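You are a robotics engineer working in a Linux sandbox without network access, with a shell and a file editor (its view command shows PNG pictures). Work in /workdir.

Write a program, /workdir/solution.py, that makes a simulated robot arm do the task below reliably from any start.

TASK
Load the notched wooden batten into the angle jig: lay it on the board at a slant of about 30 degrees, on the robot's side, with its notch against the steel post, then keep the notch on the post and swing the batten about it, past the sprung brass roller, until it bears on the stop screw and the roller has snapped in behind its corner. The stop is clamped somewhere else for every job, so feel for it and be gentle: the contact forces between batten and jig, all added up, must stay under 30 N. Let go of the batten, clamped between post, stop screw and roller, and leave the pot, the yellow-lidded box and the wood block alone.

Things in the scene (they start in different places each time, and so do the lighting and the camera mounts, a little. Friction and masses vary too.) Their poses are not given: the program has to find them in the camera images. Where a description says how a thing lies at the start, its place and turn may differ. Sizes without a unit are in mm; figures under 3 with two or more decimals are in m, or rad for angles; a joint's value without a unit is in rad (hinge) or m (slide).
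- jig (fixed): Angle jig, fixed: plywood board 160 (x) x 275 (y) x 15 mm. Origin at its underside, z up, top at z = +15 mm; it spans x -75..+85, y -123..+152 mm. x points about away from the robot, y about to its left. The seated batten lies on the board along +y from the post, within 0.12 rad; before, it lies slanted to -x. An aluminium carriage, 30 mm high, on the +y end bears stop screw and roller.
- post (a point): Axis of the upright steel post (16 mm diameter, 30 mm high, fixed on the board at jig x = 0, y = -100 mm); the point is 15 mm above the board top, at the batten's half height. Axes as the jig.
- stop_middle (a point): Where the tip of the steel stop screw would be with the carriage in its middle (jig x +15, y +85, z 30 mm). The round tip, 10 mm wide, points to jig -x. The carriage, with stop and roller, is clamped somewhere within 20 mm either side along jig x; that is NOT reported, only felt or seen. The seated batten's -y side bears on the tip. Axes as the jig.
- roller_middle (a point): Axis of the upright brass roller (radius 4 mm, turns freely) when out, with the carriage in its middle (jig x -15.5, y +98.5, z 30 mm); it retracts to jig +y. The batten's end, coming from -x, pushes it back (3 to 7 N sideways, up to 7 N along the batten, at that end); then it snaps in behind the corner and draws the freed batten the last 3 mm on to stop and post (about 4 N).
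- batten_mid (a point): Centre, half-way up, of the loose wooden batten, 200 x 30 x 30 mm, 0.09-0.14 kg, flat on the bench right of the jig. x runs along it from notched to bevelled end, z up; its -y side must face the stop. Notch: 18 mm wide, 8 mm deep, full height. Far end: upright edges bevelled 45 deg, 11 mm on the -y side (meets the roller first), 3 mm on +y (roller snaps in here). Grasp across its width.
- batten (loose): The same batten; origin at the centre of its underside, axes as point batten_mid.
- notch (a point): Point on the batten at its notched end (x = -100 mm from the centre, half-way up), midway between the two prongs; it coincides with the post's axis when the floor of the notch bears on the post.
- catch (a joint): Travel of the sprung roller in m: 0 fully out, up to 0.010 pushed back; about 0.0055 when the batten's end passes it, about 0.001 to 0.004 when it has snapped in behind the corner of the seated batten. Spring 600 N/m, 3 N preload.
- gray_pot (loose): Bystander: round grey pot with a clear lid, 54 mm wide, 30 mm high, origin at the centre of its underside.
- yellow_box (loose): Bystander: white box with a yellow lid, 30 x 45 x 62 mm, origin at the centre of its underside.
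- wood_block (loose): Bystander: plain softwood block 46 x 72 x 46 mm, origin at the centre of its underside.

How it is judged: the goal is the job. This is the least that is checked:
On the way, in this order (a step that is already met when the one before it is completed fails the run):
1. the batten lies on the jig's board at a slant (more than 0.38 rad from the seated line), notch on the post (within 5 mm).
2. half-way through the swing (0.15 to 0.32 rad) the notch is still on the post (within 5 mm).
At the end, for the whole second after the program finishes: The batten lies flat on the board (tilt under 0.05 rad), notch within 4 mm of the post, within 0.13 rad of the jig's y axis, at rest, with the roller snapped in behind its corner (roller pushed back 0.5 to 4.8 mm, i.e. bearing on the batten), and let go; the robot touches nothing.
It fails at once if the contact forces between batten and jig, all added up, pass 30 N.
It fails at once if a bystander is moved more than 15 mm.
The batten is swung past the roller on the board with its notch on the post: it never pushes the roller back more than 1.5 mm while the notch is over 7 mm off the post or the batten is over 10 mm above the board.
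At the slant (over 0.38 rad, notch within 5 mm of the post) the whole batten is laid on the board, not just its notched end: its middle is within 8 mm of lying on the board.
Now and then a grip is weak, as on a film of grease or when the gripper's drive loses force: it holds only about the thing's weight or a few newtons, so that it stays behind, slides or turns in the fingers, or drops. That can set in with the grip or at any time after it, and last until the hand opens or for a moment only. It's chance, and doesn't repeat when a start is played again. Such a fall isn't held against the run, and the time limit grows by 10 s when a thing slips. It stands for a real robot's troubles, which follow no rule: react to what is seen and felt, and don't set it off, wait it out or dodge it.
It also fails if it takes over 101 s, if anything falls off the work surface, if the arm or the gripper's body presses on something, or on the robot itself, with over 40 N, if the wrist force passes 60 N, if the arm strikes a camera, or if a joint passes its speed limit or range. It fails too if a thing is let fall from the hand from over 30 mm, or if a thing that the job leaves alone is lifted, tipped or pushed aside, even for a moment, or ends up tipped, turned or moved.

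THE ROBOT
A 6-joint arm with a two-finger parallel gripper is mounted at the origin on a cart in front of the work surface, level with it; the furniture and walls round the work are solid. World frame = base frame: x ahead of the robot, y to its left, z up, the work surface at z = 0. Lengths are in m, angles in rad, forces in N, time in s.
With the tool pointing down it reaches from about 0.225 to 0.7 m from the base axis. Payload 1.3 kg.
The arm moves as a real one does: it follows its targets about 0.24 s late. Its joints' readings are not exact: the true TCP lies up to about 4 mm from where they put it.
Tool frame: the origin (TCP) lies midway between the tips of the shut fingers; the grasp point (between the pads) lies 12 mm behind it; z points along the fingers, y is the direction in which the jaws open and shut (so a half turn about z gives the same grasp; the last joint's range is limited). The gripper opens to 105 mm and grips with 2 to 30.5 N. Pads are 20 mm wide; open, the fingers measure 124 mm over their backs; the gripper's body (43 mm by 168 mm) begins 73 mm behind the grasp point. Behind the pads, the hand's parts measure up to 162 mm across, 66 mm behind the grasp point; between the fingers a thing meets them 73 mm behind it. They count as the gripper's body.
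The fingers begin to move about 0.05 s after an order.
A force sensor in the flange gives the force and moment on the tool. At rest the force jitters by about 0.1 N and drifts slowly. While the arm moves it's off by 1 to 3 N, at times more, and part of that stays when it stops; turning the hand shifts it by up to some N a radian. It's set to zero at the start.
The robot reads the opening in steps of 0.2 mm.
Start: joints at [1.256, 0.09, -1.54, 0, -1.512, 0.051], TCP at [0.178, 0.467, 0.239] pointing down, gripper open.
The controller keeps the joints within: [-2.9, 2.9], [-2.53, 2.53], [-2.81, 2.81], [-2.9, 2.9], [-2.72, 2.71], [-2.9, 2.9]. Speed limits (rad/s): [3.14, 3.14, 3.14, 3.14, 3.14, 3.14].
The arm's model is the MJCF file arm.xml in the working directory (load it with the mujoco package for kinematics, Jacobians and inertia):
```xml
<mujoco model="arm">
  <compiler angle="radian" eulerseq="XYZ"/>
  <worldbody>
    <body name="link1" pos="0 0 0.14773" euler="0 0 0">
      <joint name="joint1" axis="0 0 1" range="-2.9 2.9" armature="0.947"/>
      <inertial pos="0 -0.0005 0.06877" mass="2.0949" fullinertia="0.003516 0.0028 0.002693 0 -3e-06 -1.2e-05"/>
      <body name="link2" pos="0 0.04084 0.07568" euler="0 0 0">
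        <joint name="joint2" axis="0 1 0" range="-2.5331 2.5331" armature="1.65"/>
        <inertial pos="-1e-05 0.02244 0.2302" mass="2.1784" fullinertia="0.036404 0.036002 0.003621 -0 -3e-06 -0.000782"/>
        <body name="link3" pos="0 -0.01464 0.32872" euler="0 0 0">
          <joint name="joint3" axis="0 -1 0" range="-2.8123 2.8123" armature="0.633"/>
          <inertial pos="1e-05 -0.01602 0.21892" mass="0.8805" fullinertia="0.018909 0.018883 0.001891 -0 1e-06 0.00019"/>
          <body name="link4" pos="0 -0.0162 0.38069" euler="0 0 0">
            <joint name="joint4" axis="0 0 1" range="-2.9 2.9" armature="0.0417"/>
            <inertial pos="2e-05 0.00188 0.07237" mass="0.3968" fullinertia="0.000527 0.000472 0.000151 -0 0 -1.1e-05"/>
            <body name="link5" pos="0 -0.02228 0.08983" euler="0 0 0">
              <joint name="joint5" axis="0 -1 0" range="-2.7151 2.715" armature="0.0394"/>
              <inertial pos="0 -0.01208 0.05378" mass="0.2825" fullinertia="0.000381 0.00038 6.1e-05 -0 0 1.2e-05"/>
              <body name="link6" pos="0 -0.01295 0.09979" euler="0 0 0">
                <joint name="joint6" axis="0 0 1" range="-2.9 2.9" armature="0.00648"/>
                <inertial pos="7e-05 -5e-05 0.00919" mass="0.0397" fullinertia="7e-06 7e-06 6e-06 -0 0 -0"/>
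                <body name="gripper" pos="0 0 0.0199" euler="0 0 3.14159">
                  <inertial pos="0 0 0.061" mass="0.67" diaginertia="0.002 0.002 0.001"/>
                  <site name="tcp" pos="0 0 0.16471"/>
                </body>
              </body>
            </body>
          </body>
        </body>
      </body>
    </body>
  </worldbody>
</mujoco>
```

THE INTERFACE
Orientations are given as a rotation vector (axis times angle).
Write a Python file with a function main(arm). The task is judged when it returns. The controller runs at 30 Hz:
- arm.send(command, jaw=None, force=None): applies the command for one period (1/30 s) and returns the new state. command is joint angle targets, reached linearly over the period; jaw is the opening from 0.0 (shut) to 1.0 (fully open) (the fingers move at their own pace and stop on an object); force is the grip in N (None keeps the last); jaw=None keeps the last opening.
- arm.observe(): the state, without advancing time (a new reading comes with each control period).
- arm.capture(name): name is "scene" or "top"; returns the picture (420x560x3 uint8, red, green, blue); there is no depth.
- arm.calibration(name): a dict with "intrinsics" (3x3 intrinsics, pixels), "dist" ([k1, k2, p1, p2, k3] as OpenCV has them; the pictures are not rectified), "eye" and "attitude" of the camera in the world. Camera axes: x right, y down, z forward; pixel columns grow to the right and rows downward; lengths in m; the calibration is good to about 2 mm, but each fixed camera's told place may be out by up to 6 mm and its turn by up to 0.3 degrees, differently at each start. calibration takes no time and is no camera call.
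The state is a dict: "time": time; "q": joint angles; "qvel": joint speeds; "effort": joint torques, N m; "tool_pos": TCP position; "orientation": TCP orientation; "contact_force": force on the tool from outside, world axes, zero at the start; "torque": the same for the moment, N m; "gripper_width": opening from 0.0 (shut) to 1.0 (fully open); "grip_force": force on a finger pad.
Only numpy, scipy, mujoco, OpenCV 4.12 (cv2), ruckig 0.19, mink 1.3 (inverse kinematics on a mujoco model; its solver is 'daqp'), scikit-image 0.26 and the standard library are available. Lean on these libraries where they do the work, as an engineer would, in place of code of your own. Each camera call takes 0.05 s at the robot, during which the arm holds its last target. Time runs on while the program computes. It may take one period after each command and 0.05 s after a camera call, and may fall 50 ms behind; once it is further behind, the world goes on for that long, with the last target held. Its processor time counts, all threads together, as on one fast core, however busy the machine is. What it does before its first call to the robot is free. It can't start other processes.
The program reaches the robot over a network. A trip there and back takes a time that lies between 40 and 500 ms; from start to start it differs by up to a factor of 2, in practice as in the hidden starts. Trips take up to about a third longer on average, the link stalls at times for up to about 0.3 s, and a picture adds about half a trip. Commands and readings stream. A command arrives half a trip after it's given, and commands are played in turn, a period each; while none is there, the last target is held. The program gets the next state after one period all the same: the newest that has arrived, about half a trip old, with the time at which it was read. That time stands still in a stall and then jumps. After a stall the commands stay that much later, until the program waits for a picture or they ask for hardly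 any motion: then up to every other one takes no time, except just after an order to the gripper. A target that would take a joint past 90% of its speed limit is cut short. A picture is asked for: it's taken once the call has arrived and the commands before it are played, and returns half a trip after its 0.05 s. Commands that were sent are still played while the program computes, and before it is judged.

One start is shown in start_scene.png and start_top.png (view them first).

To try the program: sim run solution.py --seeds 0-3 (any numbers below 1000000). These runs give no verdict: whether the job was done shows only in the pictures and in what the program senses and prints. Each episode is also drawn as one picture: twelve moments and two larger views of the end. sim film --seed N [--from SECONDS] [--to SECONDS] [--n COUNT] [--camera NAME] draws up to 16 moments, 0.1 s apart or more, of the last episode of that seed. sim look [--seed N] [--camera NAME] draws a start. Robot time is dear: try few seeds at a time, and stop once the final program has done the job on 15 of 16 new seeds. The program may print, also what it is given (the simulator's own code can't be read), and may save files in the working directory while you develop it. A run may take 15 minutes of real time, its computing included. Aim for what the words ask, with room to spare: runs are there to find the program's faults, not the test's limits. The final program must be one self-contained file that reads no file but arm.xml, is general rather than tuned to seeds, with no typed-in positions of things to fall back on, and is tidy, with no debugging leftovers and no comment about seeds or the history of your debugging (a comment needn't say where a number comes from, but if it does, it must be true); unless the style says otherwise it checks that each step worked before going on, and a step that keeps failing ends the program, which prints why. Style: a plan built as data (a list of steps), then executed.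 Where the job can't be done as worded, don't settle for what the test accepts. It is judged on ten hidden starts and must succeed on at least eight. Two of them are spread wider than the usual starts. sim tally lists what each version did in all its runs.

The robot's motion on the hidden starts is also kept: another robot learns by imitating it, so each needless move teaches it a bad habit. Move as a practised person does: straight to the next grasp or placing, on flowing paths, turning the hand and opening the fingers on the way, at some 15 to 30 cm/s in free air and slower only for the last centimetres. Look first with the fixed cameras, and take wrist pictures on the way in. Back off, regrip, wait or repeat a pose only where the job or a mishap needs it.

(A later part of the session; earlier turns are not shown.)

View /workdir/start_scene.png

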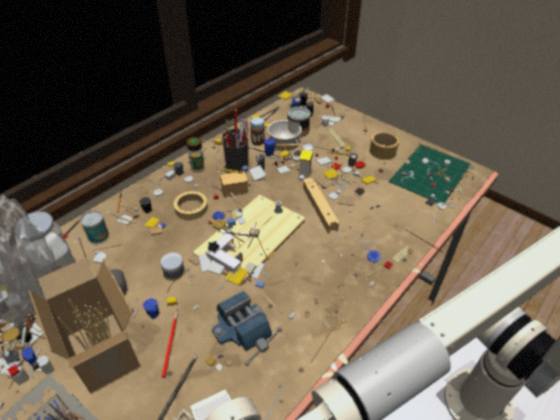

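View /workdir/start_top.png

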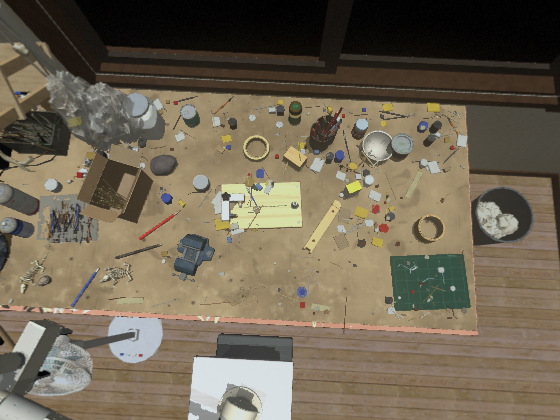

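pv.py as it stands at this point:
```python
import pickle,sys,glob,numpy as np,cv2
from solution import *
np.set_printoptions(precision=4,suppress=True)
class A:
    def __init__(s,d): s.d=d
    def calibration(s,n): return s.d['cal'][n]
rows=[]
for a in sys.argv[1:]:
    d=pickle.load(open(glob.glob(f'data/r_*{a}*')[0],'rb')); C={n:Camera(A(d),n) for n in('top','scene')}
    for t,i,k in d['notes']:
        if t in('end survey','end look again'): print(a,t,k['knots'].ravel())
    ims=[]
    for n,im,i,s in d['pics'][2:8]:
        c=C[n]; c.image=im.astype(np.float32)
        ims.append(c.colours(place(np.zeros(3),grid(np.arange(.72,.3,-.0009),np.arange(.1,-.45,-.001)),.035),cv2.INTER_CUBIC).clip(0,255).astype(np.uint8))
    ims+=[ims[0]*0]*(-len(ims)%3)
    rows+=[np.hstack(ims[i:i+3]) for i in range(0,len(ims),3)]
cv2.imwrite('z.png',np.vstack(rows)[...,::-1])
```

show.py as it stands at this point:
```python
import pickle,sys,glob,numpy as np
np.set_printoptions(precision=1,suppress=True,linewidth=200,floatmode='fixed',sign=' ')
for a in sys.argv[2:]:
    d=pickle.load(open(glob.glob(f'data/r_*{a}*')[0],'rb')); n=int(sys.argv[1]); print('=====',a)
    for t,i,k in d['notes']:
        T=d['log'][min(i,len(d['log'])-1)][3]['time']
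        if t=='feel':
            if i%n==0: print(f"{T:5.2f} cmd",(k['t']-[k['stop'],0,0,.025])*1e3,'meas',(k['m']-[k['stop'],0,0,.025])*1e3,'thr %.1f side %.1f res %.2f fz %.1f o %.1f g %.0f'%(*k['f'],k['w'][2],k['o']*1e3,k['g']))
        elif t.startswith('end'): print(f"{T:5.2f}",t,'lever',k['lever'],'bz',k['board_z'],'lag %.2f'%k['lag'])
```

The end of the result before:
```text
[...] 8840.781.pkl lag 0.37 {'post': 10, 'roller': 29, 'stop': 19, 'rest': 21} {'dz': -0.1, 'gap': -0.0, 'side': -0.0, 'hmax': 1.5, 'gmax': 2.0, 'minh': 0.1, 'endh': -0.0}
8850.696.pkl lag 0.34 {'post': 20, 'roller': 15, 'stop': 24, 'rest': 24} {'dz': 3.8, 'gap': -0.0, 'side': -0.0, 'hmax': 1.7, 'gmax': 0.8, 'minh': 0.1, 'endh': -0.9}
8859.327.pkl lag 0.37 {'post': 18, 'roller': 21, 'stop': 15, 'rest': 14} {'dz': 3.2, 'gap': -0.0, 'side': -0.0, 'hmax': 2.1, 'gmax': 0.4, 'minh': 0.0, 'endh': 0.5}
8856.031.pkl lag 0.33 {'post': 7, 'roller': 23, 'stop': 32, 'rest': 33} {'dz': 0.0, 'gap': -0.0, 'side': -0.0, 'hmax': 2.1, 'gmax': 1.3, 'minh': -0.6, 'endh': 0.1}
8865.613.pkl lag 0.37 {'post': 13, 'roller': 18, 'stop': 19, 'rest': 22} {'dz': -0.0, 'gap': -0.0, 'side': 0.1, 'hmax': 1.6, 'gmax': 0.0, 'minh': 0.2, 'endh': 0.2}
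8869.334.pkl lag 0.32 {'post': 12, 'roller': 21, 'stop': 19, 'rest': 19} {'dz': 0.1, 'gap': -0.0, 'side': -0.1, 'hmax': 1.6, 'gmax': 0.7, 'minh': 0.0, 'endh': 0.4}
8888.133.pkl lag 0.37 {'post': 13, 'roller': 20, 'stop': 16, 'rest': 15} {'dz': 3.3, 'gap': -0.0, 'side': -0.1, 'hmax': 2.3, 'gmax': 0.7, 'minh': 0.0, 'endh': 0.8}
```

```bash
cd /workdir; python - <<'E'
import pickle,glob,numpy as np
np.set_printoptions(precision=3,suppress=True)
for a in ('8850.696','8859.327','8888.133','8604.531'):
    d=pickle.load(open(glob.glob(f'data/r_*{a}*')[0],'rb'))
    i=[i for t,i,k in d['notes'] if t=='lay'][0]; j=[i for t,i,k in d['notes'] if t=='end lay'][0]
    print(a,[(t,k['lever'],k['board_z']) for t,i,k in d['notes'] if t in('end grasp','end lay')])
    for n in range(i,j,4):
        q,jw,f,s=d['log'][n]; print('  ',n-i,s['tool_pos'],round(s['gripper_width']*105,1),round(s['grip_force'],1),s['torque'],[x[2] for x in d['log'][n:n+4] if x[2]])
E
python pv.py 8850.696 8859.327 8888.133;  python show.py 4 8856.031 8840.781 | awk '$1>11 || /===/'
```

View /workdir/z.png

```text
8850.696 [('end grasp', np.float64(0.12607130309818693), np.float64(0.025258350352468435)), ('end lay', np.float64(0.12607130309818693), np.float64(0.025258350352468435)), ('end grasp', np.float64(0.12607130309818693), np.float64(0.025295156308239336)), ('end lay', np.float64(0.12607130309818693), np.float64(0.029058703951245067))]
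   0 [ 0.441 -0.354  0.01 ] 29.9 10.0 [-0.005  0.01  -0.048] []
   4 [ 0.441 -0.354  0.01 ] 29.9 10.0 [-0.004 -0.009 -0.053] []
   8 [ 0.441 -0.354  0.01 ] 30.1 2.4 [-0.034 -0.002 -0.071] []
   12 [ 0.441 -0.354  0.01 ] 30.1 2.4 [-0.094 -0.005 -0.062] []
   16 [ 0.438 -0.352  0.015] 29.9 2.4 [-0.049  0.045 -0.071] []
   20 [ 0.439 -0.352  0.034] 23.2 0.0 [-0.011  0.009 -0.05 ] []
8859.327 [('end grasp', np.float64(0.10587324306751117), np.float64(0.025764916673239248)), ('end lay', np.float64(0.10587324306751117), np.float64(0.025764916673239248)), ('end grasp', np.float64(0.10587324306751117), np.float64(0.025562582676168212)), ('end lay', np.float64(0.10587324306751117), np.float64(0.028743062545886582))]
   0 [ 0.52  -0.36   0.011] 29.9 10.0 [0.105 0.042 0.063] []
   4 [ 0.52  -0.36   0.011] 29.9 10.0 [ 0.044 -0.007  0.055] []
   8 [ 0.52  -0.36   0.011] 29.9 10.0 [-0.012 -0.029  0.055] []
   12 [ 0.52  -0.36   0.011] 29.9 10.0 [ 0.007 -0.087  0.067] []
   16 [ 0.517 -0.358  0.011] 29.9 10.0 [0.065 0.01  0.061] []
   20 [ 0.516 -0.358  0.028] 29.7 10.0 [0.073 0.019 0.065] []
8888.133 [('end grasp', np.float64(0.1), np.float64(0.025200395131434218)), ('end lay', np.float64(0.1), np.float64(0.025200395131434218)), ('end grasp', np.float64(0.1), np.float64(0.025398130561196067)), ('end lay', np.float64(0.1), np.float64(0.028747253509785707))]
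   0 [ 0.491 -0.325  0.01 ] 29.9 10.0 [ 0.152  0.054 -0.047] []
   4 [ 0.491 -0.325  0.01 ] 29.9 10.0 [ 0.154  0.054 -0.044] []
   8 [ 0.491 -0.325  0.01 ] 29.9 4.6 [ 0.159  0.046 -0.051] []
   12 [ 0.491 -0.325  0.01 ] 29.9 4.6 [ 0.164  0.073 -0.04 ] []
   16 [ 0.49  -0.325  0.01 ] 29.9 4.6 [ 0.112  0.007 -0.051] []
   20 [ 0.487 -0.323  0.016] 29.9 4.6 [ 0.159  0.042 -0.054] []
   24 [ 0.488 -0.324  0.037] 16.1 0.0 [ 0.142  0.052 -0.047] []
8604.531 [('end grasp', np.float64(0.1), np.float64(0.0252351288012668)), ('end lay', np.float64(0.1), np.float64(0.0252351288012668)), ('end grasp', np.float64(0.1), np.float64(0.02523254304173366)), ('end lay', np.float64(0.1), np.float64(0.02507251995101896))]
   0 [ 0.508 -0.276  0.01 ] 30.1 9.9 [-0.001 -0.002 -0.005] []
   4 [ 0.508 -0.276  0.01 ] 30.1 9.9 [-0.009 -0.007 -0.009] []
   8 [ 0.508 -0.276  0.01 ] 29.9 7.4 [-0.029  0.017  0.006] []
   12 [ 0.508 -0.276  0.01 ] 29.9 7.4 [-0.065 -0.052 -0.008] []
   16 [ 0.505 -0.275  0.012] 29.9 7.4 [-0.046 -0.029 -0.004] []
   20 [ 0.504 -0.275  0.028] 29.9 7.4 [-0.017  0.005 -0.003] []
8850.696 end survey [ 0.5201 -0.3879  0.03    0.4097 -0.3408  0.03  ]
8850.696 end look again [ 0.5188 -0.3849  0.034   0.4076 -0.3388  0.034 ]
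8859.327 end survey [ 0.4543 -0.3523  0.03    0.5734 -0.3663  0.03  ]
8859.327 end look again [ 0.4517 -0.3442  0.03    0.5716 -0.3557  0.03  ]
8888.133 end survey [ 0.4435 -0.2879  0.03    0.5374 -0.3626  0.03  ]
8888.133 end look again [ 0.4459 -0.2832  0.03    0.5415 -0.3564  0.03  ]
===== 8856.031
11.03 cmd [ 54.0   0.8   0.0   1.1] meas [135.5  -1.6  -0.1   2.6] thr 0.0 side 0.1 res 0.04 fz 1.7 o 30.6 g 0
11.16 cmd [ 35.8   0.8   0.0   1.1] meas [95.6 -1.8  1.0  2.5] thr -0.3 side 0.6 res 0.34 fz 2.1 o 30.6 g 3
11.30 cmd [ 22.9   0.8   0.2   1.2] meas [64.4 -1.9  1.5  2.5] thr 0.5 side 1.6 res 0.84 fz 4.7 o 30.6 g 1
11.43 cmd [ 13.8   0.8   0.3   1.2] meas [44.0 -1.5 -0.3  2.5] thr -0.5 side 0.3 res 0.22 fz 2.0 o 30.6 g 1
11.57 cmd [ 7.4  0.8  0.4  1.2] meas [29.8 -0.4 -0.0  1.6] thr -1.0 side 0.2 res 0.18 fz 1.8 o 30.6 g 1
11.70 cmd [ 1.6  0.8  0.4  1.2] meas [ 18.4   0.3   0.2   1.2] thr -1.0 side 0.1 res 0.17 fz 1.4 o 30.6 g 0
11.83 cmd [-4.1  0.8  0.4  1.2] meas [ 10.5   0.6   0.4   1.1] thr -1.1 side 0.1 res 0.17 fz 1.3 o 30.6 g 0
11.97 cmd [-9.8  0.8  0.4  1.2] meas [ 4.1  0.6  0.4  1.1] thr -1.2 side 0.1 res 0.18 fz 1.5 o 30.6 g 0
12.10 cmd [-15.6   0.8   0.4   1.2] meas [-2.0  0.7  0.5  1.1] thr -1.2 side 0.0 res 0.18 fz 1.5 o 30.6 g 0
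12.23 cmd [-21.3   0.8   0.4   1.2] meas [-7.5  1.2 -0.2  1.4] thr -0.8 side -0.4 res -0.10 fz 0.9 o 30.6 g 0
12.37 cmd [-27.1   0.8   0.4   1.2] meas [-12.7   1.3   0.1   1.2] thr -0.3 side -0.1 res 0.02 fz 1.3 o 30.6 g 0
12.49 cmd [-32.8   0.8   0.4   1.2] meas [-18.7   1.3   0.8   1.1] thr -0.3 side 0.5 res 0.33 fz 2.3 o 30.6 g 1
12.62 cmd [-14.7   1.3   0.8  -0.3] meas [-25.1   1.1   1.7   1.1] thr -0.0 side 1.4 res 0.81 fz 4.3 o 30.6 g 3
12.77 cmd [-14.7   1.3   0.8  -0.3] meas [-25.5   1.1   1.7   1.1] thr 0.6 side 2.0 res 1.10 fz 6.0 o 30.6 g 3
12.89 cmd [-14.7   1.3   0.8  -0.3] meas [-20.4   1.1   0.9   0.9] thr 1.6 side 2.2 res 1.12 fz 7.0 o 30.6 g 4
12.89 end swing lever 0.13721289202004724 bz 0.025454633463274787 lag 0.33
13.03 cmd [-14.7   1.3   0.8  -0.3] meas [-18.1   1.1   0.6   0.5] thr 0.6 side 2.1 res 1.10 fz 7.6 o 30.6 g 3
13.16 cmd [-14.7   1.3   0.8  -0.3] meas [-16.5   0.9  -0.8  -0.1] thr -0.2 side -0.2 res -0.01 fz 1.3 o 47.0 g 0
13.30 cmd [-14.7   1.3   0.8   1.2] meas [-15.6   1.3   0.4  -1.5] thr -0.2 side -0.1 res 0.00 fz 1.3 o 49.9 g 0
14.89 end let go lever 0.13721289202004724 bz 0.025454633463274787 lag 0.33
14.89 end verify lever 0.13721289202004724 bz 0.025454633463274787 lag 0.33
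===== 8840.781
11.04 cmd [ 601.3    0.5    0.0    0.4] meas [605.4  -0.0  -0.1   0.9] thr 2.9 side 0.5 res 0.03 fz 0.9 o 30.1 g 6
11.18 cmd [ 581.3    0.8    0.1    0.9] meas [605.8  -0.1  -0.2   0.8] thr 5.5 side 0.8 res 0.07 fz 1.8 o 29.9 g 30
11.31 cmd [ 543.6    1.4    0.2    1.3] meas [606.1  -0.1  -0.4   0.7] thr 6.5 side 1.0 res 0.05 fz 2.6 o 29.9 g 30
11.44 cmd [ 491.3    1.5    0.3    1.6] meas [600.0  -0.0  -0.3   0.8] thr 5.5 side -0.4 res 0.01 fz 1.5 o 29.9 g 30
11.57 cmd [ 438.0    1.5    0.2    1.6] meas [578.5  -0.0   0.7   0.9] thr 2.8 side -1.2 res 0.01 fz -0.1 o 29.9 g 30
11.70 cmd [ 384.7    1.5    0.0    1.5] meas [ 543.5    0.0    0.7    1.1] thr 2.1 side -1.2 res 0.04 fz -1.2 o 29.9 g 30
11.82 cmd [331.3   1.5  -0.1   1.5] meas [ 497.1    0.0    0.6    1.5] thr 1.7 side -1.1 res 0.03 fz -1.2 o 29.9 g 30
11.95 cmd [278.0   1.5  -0.2   1.4] meas [ 452.4    0.1    0.5    1.6] thr 1.7 side -0.8 res 0.03 fz -1.3 o 29.9 g 30
12.11 cmd [224.7   1.5  -0.3   1.4] meas [ 393.1    0.1    0.3    1.6] thr 1.9 side -0.4 res 0.04 fz -0.5 o 29.9 g 30
12.24 cmd [171.3   1.5  -0.3   1.4] meas [ 343.1    0.2    0.2    1.5] thr 2.0 side -0.1 res 0.04 fz -0.8 o 29.9 g 30
12.38 cmd [120.3   1.5  -0.3   1.4] meas [ 286.4    0.2    0.1    1.4] thr 2.1 side 0.1 res 0.03 fz -0.4 o 29.9 g 30
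12.51 cmd [82.6  1.5 -0.3  1.4] meas [ 233.1    0.3    0.0    1.4] thr 2.2 side 0.3 res 0.03 fz -0.6 o 29.9 g 30
12.64 cmd [56.0  1.5 -0.3  1.4] meas [180.0   0.3  -0.1   1.3] thr 2.3 side 0.4 res 0.04 fz -0.4 o 29.9 g 30
12.78 cmd [37.2  1.5 -0.2  1.4] meas [131.8  -0.2  -0.4   1.5] thr 1.0 side 0.4 res 0.07 fz -0.1 o 30.4 g 1
12.91 cmd [23.9  1.5 -0.0  1.4] meas [93.5 -0.7  2.2  1.4] thr -1.1 side 3.9 res 0.92 fz 4.0 o 30.6 g 5
13.04 cmd [ 14.5   1.5   0.5   1.4] meas [65.2 -0.9  3.3  1.3] thr -1.6 side 5.9 res 1.52 fz 6.9 o 30.7 g 9
13.16 cmd [ 7.9  1.5  1.1  1.4] meas [42.0 -0.4  0.7  1.5] thr 1.1 side 1.7 res 0.35 fz 1.5 o 30.6 g 1
13.31 cmd [ 2.8  1.5  1.3  1.4] meas [27.1 -0.2 -0.0  1.6] thr 0.6 side 1.2 res 0.25 fz 0.9 o 30.6 g 1
13.44 cmd [-2.2  1.5  1.4  1.4] meas [16.5 -0.2  0.2  1.6] thr -0.7 side 0.8 res 0.22 fz 0.9 o 30.6 g 1
13.57 cmd [-7.3  1.5  1.5  1.4] meas [ 8.8 -0.1  0.7  1.6] thr -1.8 side 0.6 res 0.19 fz 0.8 o 30.6 g 1
13.71 cmd [-12.3   1.5   1.5   1.4] meas [ 3.4  0.6  1.1  1.5] thr -1.9 side 0.6 res 0.20 fz 0.9 o 30.6 g 1
13.84 cmd [-17.3   1.5   1.6   1.4] meas [-1.6  1.0  1.3  1.4] thr -1.9 side 0.6 res 0.20 fz 1.2 o 30.6 g 1
13.97 cmd [-22.4   1.5   1.7   1.4] meas [-6.9  1.7  0.1  2.1] thr -1.8 side -0.6 res -0.14 fz 0.0 o 30.6 g 2
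14.11 cmd [-27.4   1.5   1.5   1.4] meas [-11.2   1.9   0.5   2.1] thr -1.1 side -0.9 res -0.19 fz 0.3 o 30.6 g 1
14.23 cmd [-32.4   1.5   1.4   1.4] meas [-15.4   2.0   0.9   2.1] thr -0.5 side -0.9 res -0.15 fz 0.8 o 30.6 g 1
14.37 cmd [-37.5   1.5   1.3   1.4] meas [-20.9   2.0   1.4   1.9] thr -0.2 side -0.5 res -0.08 fz 1.7 o 30.6 g 0
14.49 cmd [-42.5   1.5   1.3   1.4] meas [-26.0   2.0   1.8   1.2] thr -0.2 side -0.3 res -0.04 fz 1.4 o 30.6 g 0
14.62 cmd [-47.5   1.5   1.3   1.4] meas [-30.6   2.0   2.1   0.7] thr -0.3 side 0.0 res 0.02 fz 1.0 o 30.6 g 0
14.77 cmd [-29.8   2.0   2.4  -0.1] meas [-35.3   2.0   2.5   0.7] thr -1.1 side 0.9 res 0.24 fz 1.9 o 30.6 g 1
14.77 end swing lever 0.09806395695692498 bz 0.025676487963273965 lag 0.37
14.91 cmd [-29.8   2.0   2.4  -0.1] meas [-40.4   1.8   2.5   0.6] thr -2.6 side 1.8 res 0.48 fz 2.6 o 30.6 g 2
15.04 cmd [-29.8   2.0   2.4  -0.1] meas [-43.6   1.8   2.5   0.6] thr -3.3 side 2.0 res 0.66 fz 3.3 o 30.6 g 4
15.17 cmd [-29.8   2.0   2.4  -0.1] meas [-38.5   2.1   0.3   0.7] thr -0.2 side -0.0 res 0.01 fz 0.7 o 48.2 g 0
15.31 cmd [-29.8   2.0   2.4   3.0] meas [-33.5   1.9   1.5  -1.6] thr -0.2 side -0.1 res 0.00 fz 0.7 o 49.9 g 0
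16.87 end let go lever 0.09806395695692498 bz 0.025676487963273965 lag 0.37
16.87 end verify lever 0.09806395695692498 bz 0.025676487963273965 lag 0.37
```

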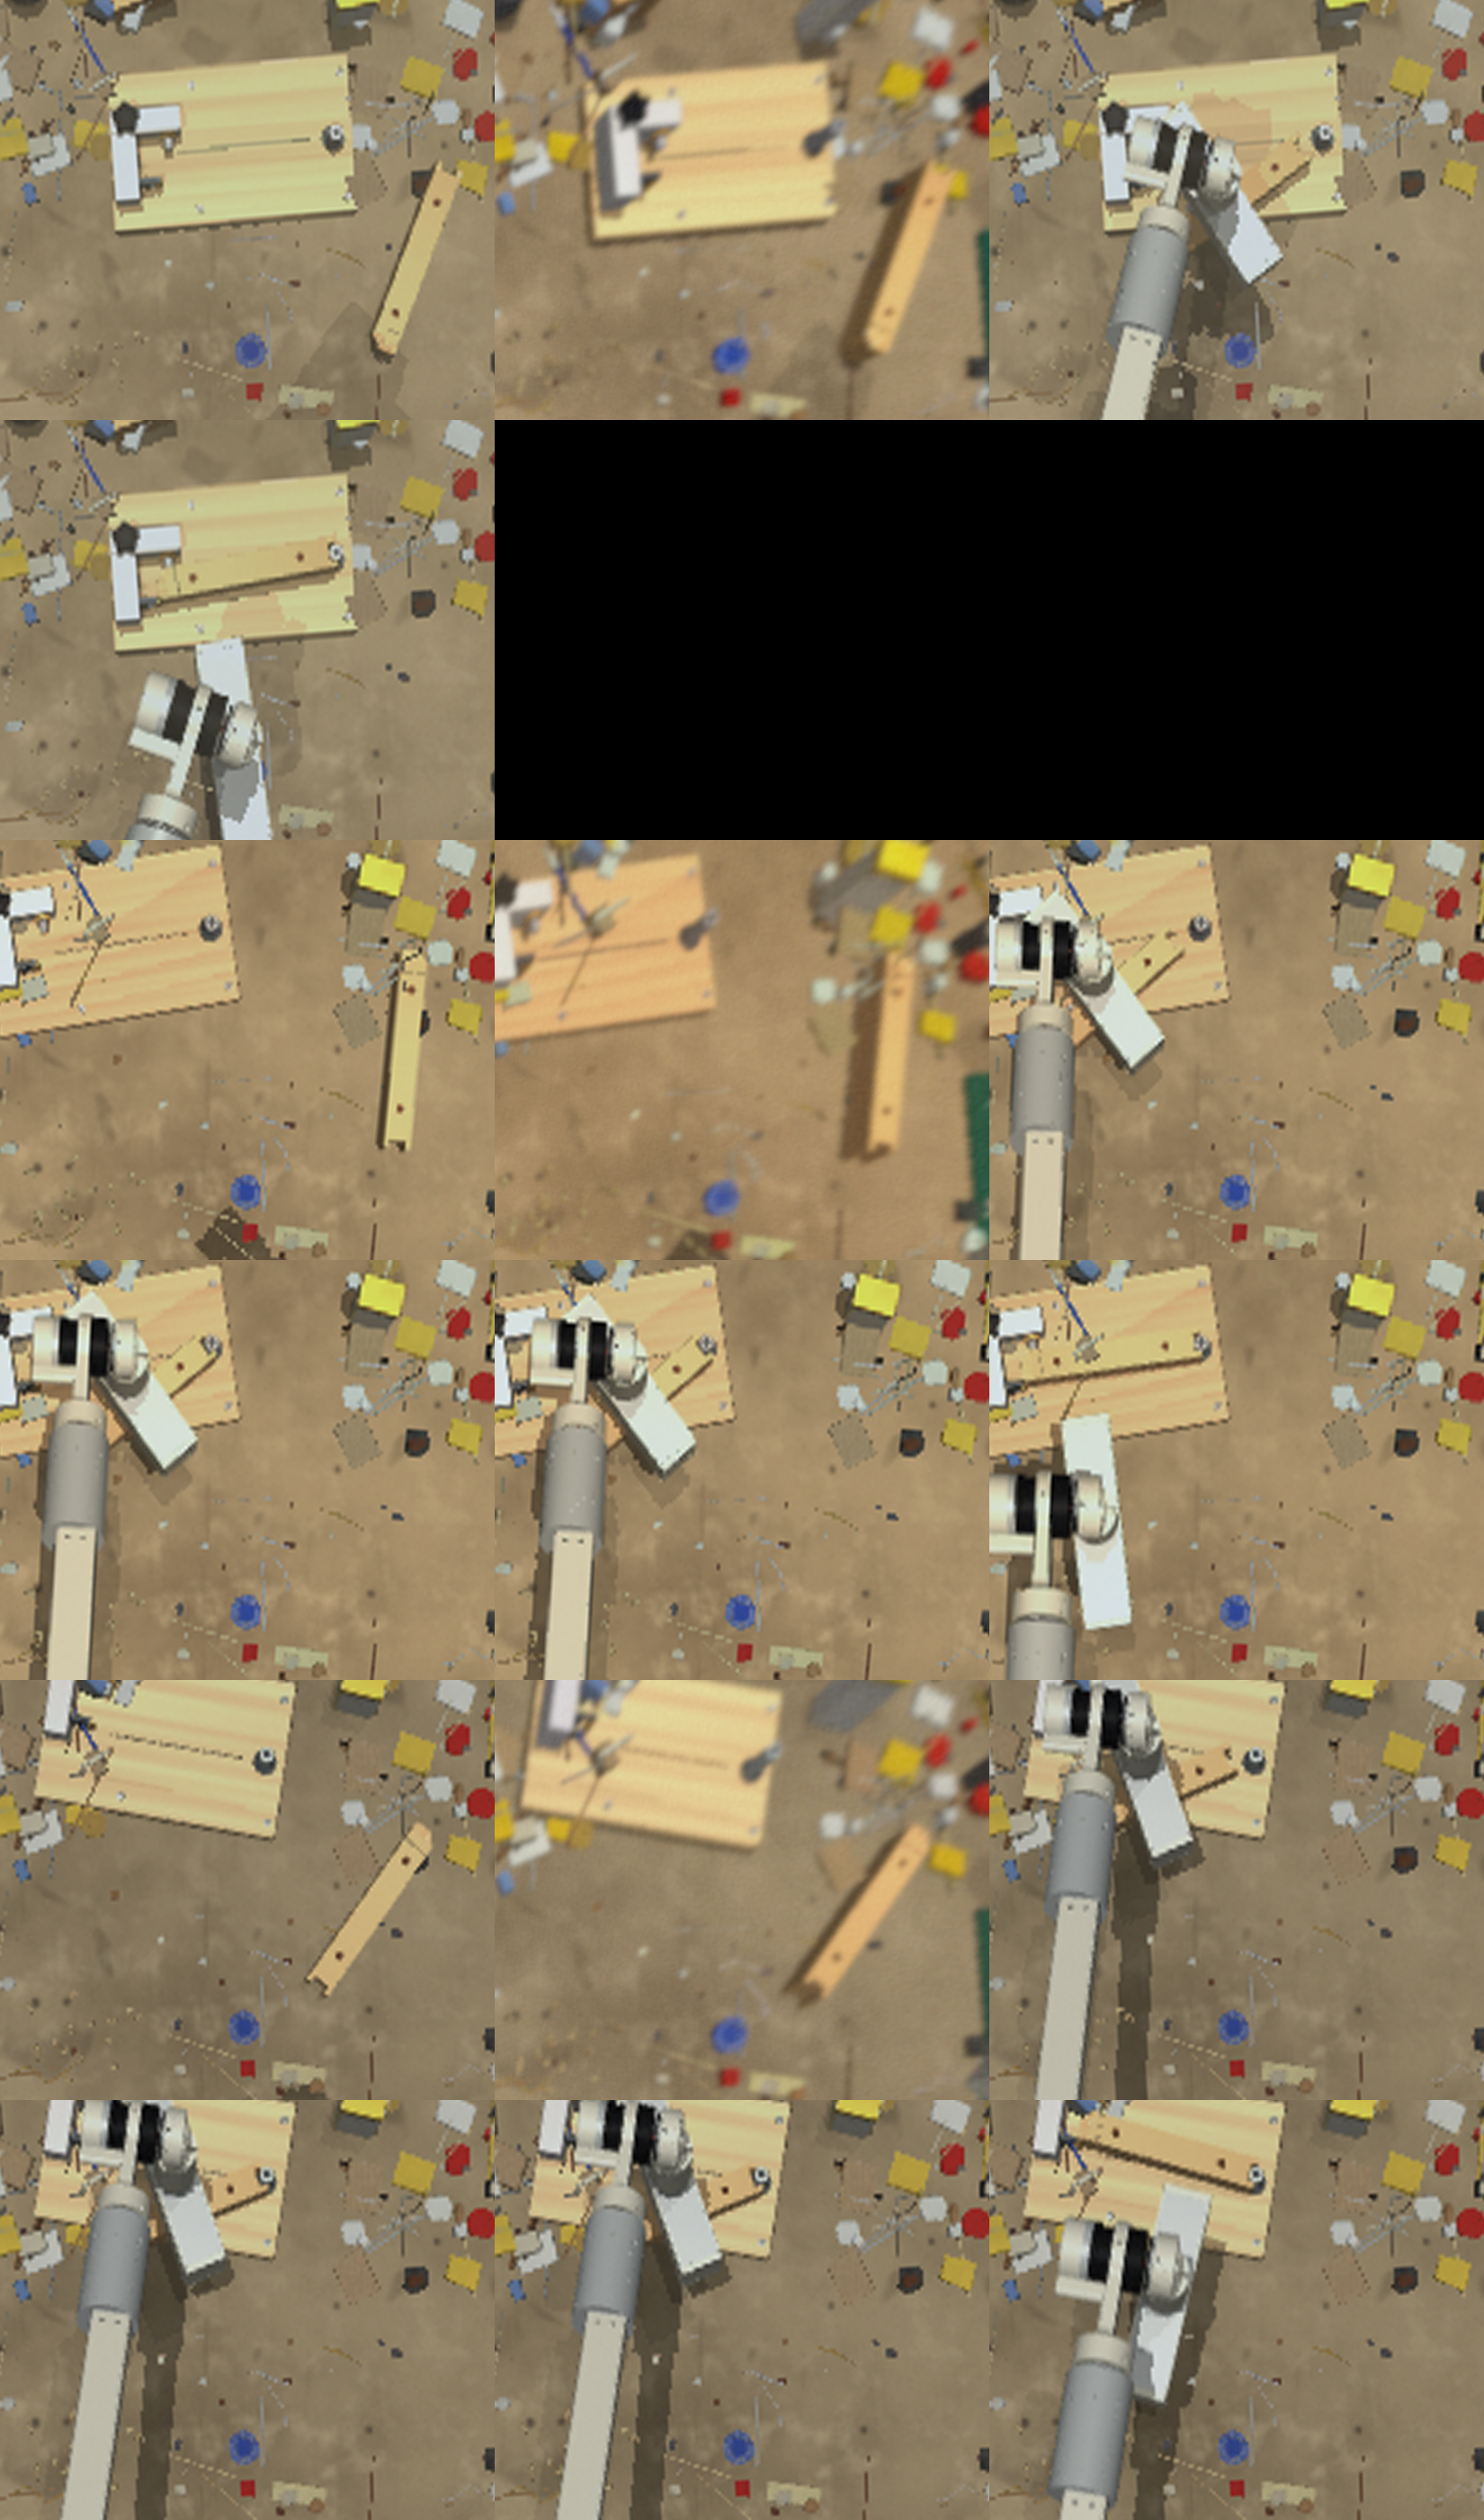

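```bash
cd /workdir; python - <<'E'
import pickle,glob,numpy as np
np.set_printoptions(precision=2,suppress=True,linewidth=200)
for a in ('8859.327','8888.133'):
    d=pickle.load(open(glob.glob(f'data/r_*{a}*')[0],'rb'))
    i=[i for t,i,k in d['notes'] if t=='lay'][1]; j,k=[(i,k) for t,i,k in d['notes'] if t=='end lay'][1]
    print(a,k['unloaded'])
    for n in list(range(i-15,i+24,3))+list(range(j-30,j+45,3)):
        q,jw,f,s=d['log'][n]; print('  ',n-i,n-j,round(s['time'],2),s['tool_pos']*1e3,round(s['gripper_width']*105,1),round(s['grip_force'],1),s['contact_force'],s['torque'])
E
```

```text
8859.327 [-1.61  0.2  -1.2  -0.   -0.06 -0.05]
   -15 -119 12.19 [ 517.74 -350.84   13.39] 57.9 0.0 [ 0.8  -2.22  0.44] [0.06 0.03 0.06]
   -12 -116 12.29 [ 517.82 -350.78   11.74] 57.8 0.0 [ 0.87 -1.81 -0.03] [0.06 0.03 0.06]
   -9 -113 12.4 [ 517.83 -350.73   11.02] 50.2 0.0 [ 0.35 -1.96  0.12] [0.05 0.03 0.05]
   -6 -110 12.48 [ 517.76 -350.68   10.68] 43.2 0.0 [ 0.65 -1.64  0.51] [0.07 0.02 0.05]
   -3 -107 12.6 [ 517.81 -350.74   10.58] 32.4 0.0 [ 0.45 -2.56 -0.03] [-0.01  0.01  0.06]
   0 -104 12.7 [ 517.83 -350.68   10.56] 29.9 10.0 [-0.2  -1.79  1.03] [0.05 0.09 0.06]
   3 -101 12.78 [ 517.83 -350.68   10.57] 29.9 10.0 [ 0.18 -1.82  0.79] [0.06 0.08 0.07]
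   6 -98 12.89 [ 517.83 -350.69   10.56] 29.9 10.0 [ 0.69 -2.08  1.14] [0.03 0.01 0.06]
   9 -95 13.0 [ 517.83 -350.68   10.56] 29.9 10.0 [ 0.55 -1.98  1.56] [0.03 0.   0.07]
   12 -92 13.09 [ 517.78 -350.65   10.57] 29.9 10.0 [ 1.33 -2.21  0.67] [-0.02 -0.09  0.08]
   15 -89 13.19 [ 515.66 -349.33   10.89] 29.9 10.0 [ 0.84 -2.18 -1.07] [ 0.03 -0.1   0.06]
   18 -86 13.3 [ 513.17 -347.78   17.86] 29.9 10.0 [-0.78 -0.51 -2.56] [0.07 0.02 0.07]
   21 -83 13.39 [ 514.27 -348.46   32.02] 29.9 10.0 [ 0.59 -0.73 -2.71] [ 0.06 -0.01  0.06]
   74 -30 15.17 [552.31 -64.56  85.01] 29.9 10.0 [ 0.31 -0.43 -0.54] [ 0.03 -0.04 -0.05]
   77 -27 15.27 [554.55 -49.56  83.66] 29.9 10.0 [-2.25  1.67 -0.46] [ 0.03 -0.05 -0.05]
   80 -24 15.36 [556.63 -39.52  79.4 ] 29.9 10.0 [-1.92  0.48  0.02] [ 0.02 -0.06 -0.06]
   83 -21 15.46 [557.46 -32.75  69.12] 29.9 6.0 [-2.29  0.37 -0.99] [ 0.01 -0.05 -0.05]
   86 -18 15.56 [556.86 -29.62  55.56] 29.9 6.0 [-1.36 -0.1  -0.44] [-0.   -0.07 -0.05]
   89 -15 15.67 [555.01 -28.42  42.32] 29.9 6.0 [-1.49  0.71 -0.86] [-0.02 -0.05 -0.04]
   92 -12 15.77 [554.31 -28.05  35.08] 29.9 6.0 [-2.28 -0.54 -0.76] [ 0.   -0.06 -0.06]
   95 -9 15.86 [554.28 -27.87  31.12] 29.9 6.0 [-1.88 -0.03 -0.94] [-0.03 -0.06 -0.07]
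   98 -6 15.95 [554.44 -27.74  28.77] 29.9 6.0 [-2.33  0.53  4.25] [ 0.02  0.1  -0.06]
   101 -3 16.07 [555.1  -27.68  28.76] 29.9 6.0 [-4.78  0.71  6.93] [-0.02  0.53 -0.05]
   104 0 16.37 [555.62 -27.63  28.74] 29.9 6.0 [-5.36  0.21  8.73] [ 0.03  0.62 -0.06]
   107 3 16.37 [555.62 -27.63  28.74] 29.9 6.0 [-5.36  0.21  8.73] [ 0.03  0.62 -0.06]
   110 6 16.61 [555.64 -27.63  28.74] 29.9 6.0 [-5.24  0.81  9.32] [ 0.02  0.63 -0.06]
   113 9 16.72 [555.64 -27.63  28.74] 29.9 6.0 [-5.22  0.57  8.8 ] [ 0.03  0.63 -0.06]
   116 12 16.82 [555.63 -27.63  28.75] 29.9 6.0 [-3.84  0.65  8.04] [ 0.02  0.38 -0.1 ]
   119 15 16.92 [555.59 -27.64  28.76] 29.9 6.0 [-0.79  0.56  5.05] [ 0.13 -0.26 -0.07]
   122 18 17.01 [554.81 -28.58  28.76] 29.9 6.0 [-0.89  1.54  3.69] [ 0.28 -0.21 -0.05]
   125 21 17.12 [554.2  -32.72  28.81] 29.9 6.0 [-2.05  0.76  0.19] [ 0.02 -0.08 -0.03]
   128 24 17.19 [555.82 -36.54  28.93] 29.9 6.0 [-2.3   0.25 -0.34] [-0.04 -0.08 -0.03]
   131 27 17.32 [559.86 -42.76  29.24] 29.9 6.0 [-1.72  0.17 -2.49] [-0.02 -0.06 -0.05]
   134 30 17.4 [562.41 -46.02  29.59] 29.9 6.0 [-1.99 -0.04 -1.19] [-0.02 -0.07 -0.05]
   137 33 17.49 [564.65 -48.65  30.01] 29.9 6.0 [-2.68 -0.16 -1.12] [-0.03 -0.07 -0.05]
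   140 36 17.62 [566.72 -50.97  30.28] 29.9 6.0 [-2.61  0.3  -2.01] [-0.02 -0.08 -0.06]
   143 39 17.7 [567.6  -51.96  30.19] 29.9 6.0 [-2.17  0.46 -1.99] [-0.02 -0.06 -0.06]
   146 42 17.81 [568.35 -52.83  29.92] 29.9 6.0 [-2.65  0.68 -1.41] [-0.01 -0.07 -0.06]
8888.133 [ 1.94  0.16 -0.11  0.03 -0.07 -0.01]
   -15 -124 12.0 [ 493.89 -320.15   13.5 ] 57.9 0.0 [-1.44  3.73  0.02] [ 0.12  0.06 -0.05]
   -12 -121 12.09 [ 493.98 -320.11   11.86] 57.9 0.0 [-1.24  3.34  0.25] [ 0.15  0.05 -0.05]
   -9 -118 12.19 [ 494.01 -320.08   11.1 ] 52.4 0.0 [-1.12  3.24  0.2 ] [ 0.15  0.06 -0.05]
   -6 -115 12.29 [ 493.94 -320.01   10.67] 43.7 0.0 [-1.16  3.24 -0.04] [ 0.15  0.06 -0.05]
   -3 -112 12.38 [ 493.89 -319.99   10.47] 35.4 0.0 [-1.43  3.07  0.43] [ 0.09  0.09 -0.04]
   0 -109 12.48 [ 493.89 -319.96   10.4 ] 29.9 10.0 [-1.5   3.44  0.65] [ 0.15  0.07 -0.05]
   3 -106 12.59 [ 493.89 -319.96   10.4 ] 29.9 10.0 [-1.45  3.59  1.23] [ 0.17  0.09 -0.05]
   6 -103 12.69 [ 493.89 -319.96   10.39] 29.9 10.0 [-1.86  3.64  1.55] [ 0.19  0.1  -0.04]
   9 -100 12.8 [ 493.89 -319.96   10.4 ] 29.9 10.0 [-1.69  3.38  1.21] [ 0.19  0.11 -0.06]
   12 -97 12.9 [ 493.5  -319.74   10.4 ] 29.9 10.0 [-0.7   3.17  0.99] [ 0.06 -0.02 -0.05]
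   15 -94 12.99 [ 491.22 -318.4    11.59] 29.9 10.0 [-1.96  2.78 -1.21] [ 0.12  0.05 -0.05]
   18 -91 13.08 [ 489.57 -317.42   18.86] 29.9 10.0 [-1.69  3.49 -2.51] [ 0.15  0.06 -0.05]
   21 -88 13.18 [ 491.01 -318.27   34.58] 29.9 10.0 [-1.17  2.88 -2.54] [ 0.14  0.05 -0.05]
   79 -30 15.12 [ 582.92 -115.22   87.41] 29.9 10.0 [-0.1   1.53  0.12] [ 0.01 -0.02 -0.02]
   82 -27 15.22 [ 588.24 -103.1    86.72] 29.9 10.0 [-0.23 -1.72 -0.22] [ 0.02 -0.05 -0.01]
   85 -24 15.32 [591.79 -93.93  83.74] 29.9 10.0 [ 1.91  0.19 -0.15] [ 0.02 -0.06 -0.01]
   88 -21 15.43 [595.4  -86.26  75.69] 29.9 6.0 [ 0.91 -0.6  -0.72] [ 0.03 -0.04 -0.  ]
   91 -18 15.52 [598.78 -82.6   67.32] 29.9 6.0 [ 1.97 -0.36  0.29] [ 0.03 -0.06  0.  ]
   94 -15 15.62 [600.14 -80.68  55.34] 29.9 6.0 [2.64 0.83 0.07] [ 0.02 -0.09 -0.01]
   97 -12 15.71 [598.8  -79.89  43.9 ] 29.9 6.0 [ 1.99  1.56 -1.1 ] [ 0.03 -0.06 -0.01]
   100 -9 15.81 [597.85 -79.55  35.8 ] 29.9 6.0 [ 1.27  0.45 -1.07] [ 0.04 -0.07 -0.01]
   103 -6 15.93 [597.71 -79.4   30.56] 29.9 6.0 [ 1.62  0.42 -0.43] [ 0.03 -0.08 -0.01]
   106 -3 16.02 [597.92 -79.33  28.75] 29.9 6.0 [-1.07  0.99  6.8 ] [ 0.04  0.41 -0.04]
   109 0 16.33 [598.96 -79.4   28.73] 29.9 6.0 [-1.32  0.99  8.04] [ 0.03  0.56 -0.03]
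   112 3 16.44 [598.97 -79.4   28.73] 29.9 6.0 [-1.71  0.96  8.23] [ 0.05  0.61 -0.03]
   115 6 16.53 [598.97 -79.4   28.73] 29.9 6.0 [-1.52  1.23  8.23] [ 0.05  0.6  -0.02]
   118 9 16.65 [598.97 -79.39  28.75] 29.9 6.0 [1.54 0.55 6.21] [ 0.04  0.02 -0.04]
   121 12 16.74 [598.6  -79.7   28.75] 29.9 6.0 [2.97 2.   3.62] [ 0.28 -0.22 -0.01]
   124 15 16.84 [597.12 -82.55  28.74] 29.9 6.0 [1.92 2.04 3.79] [ 0.33 -0.2  -0.  ]
   127 18 16.89 [596.4  -84.88  28.76] 29.9 6.0 [1.83 2.53 4.06] [ 0.3  -0.2   0.01]
   130 21 17.03 [594.95 -92.31  29.04] 29.9 6.0 [ 1.59  0.15 -0.67] [ 0.02 -0.07 -0.01]
   133 24 17.12 [596.   -96.15  29.39] 29.9 6.0 [ 1.28  0.59 -2.19] [ 0.03 -0.04 -0.  ]
   136 27 17.24 [597.87 -99.23  30.01] 29.9 6.0 [ 1.06  0.14 -0.99] [ 0.01 -0.05 -0.01]
   139 30 17.34 [ 599.02 -100.83   30.21] 29.9 6.0 [ 1.56  0.67 -1.05] [ 0.02 -0.06 -0.02]
   142 33 17.44 [ 599.71 -101.85   30.04] 29.9 6.0 [ 1.37  1.12 -1.49] [ 0.03 -0.07 -0.01]
   145 36 17.54 [ 600.15 -102.57   29.77] 30.1 2.0 [ 1.55  1.02 -1.44] [ 0.04 -0.07 -0.01]
   148 39 17.64 [ 600.37 -103.2    29.47] 30.1 2.0 [ 1.1   1.26 -1.02] [ 0.04  0.   -0.04]
   151 42 17.73 [ 600.53 -103.76   29.24] 30.1 2.0 [ 0.74  0.62 -0.73] [ 0.04  0.03 -0.05]
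```

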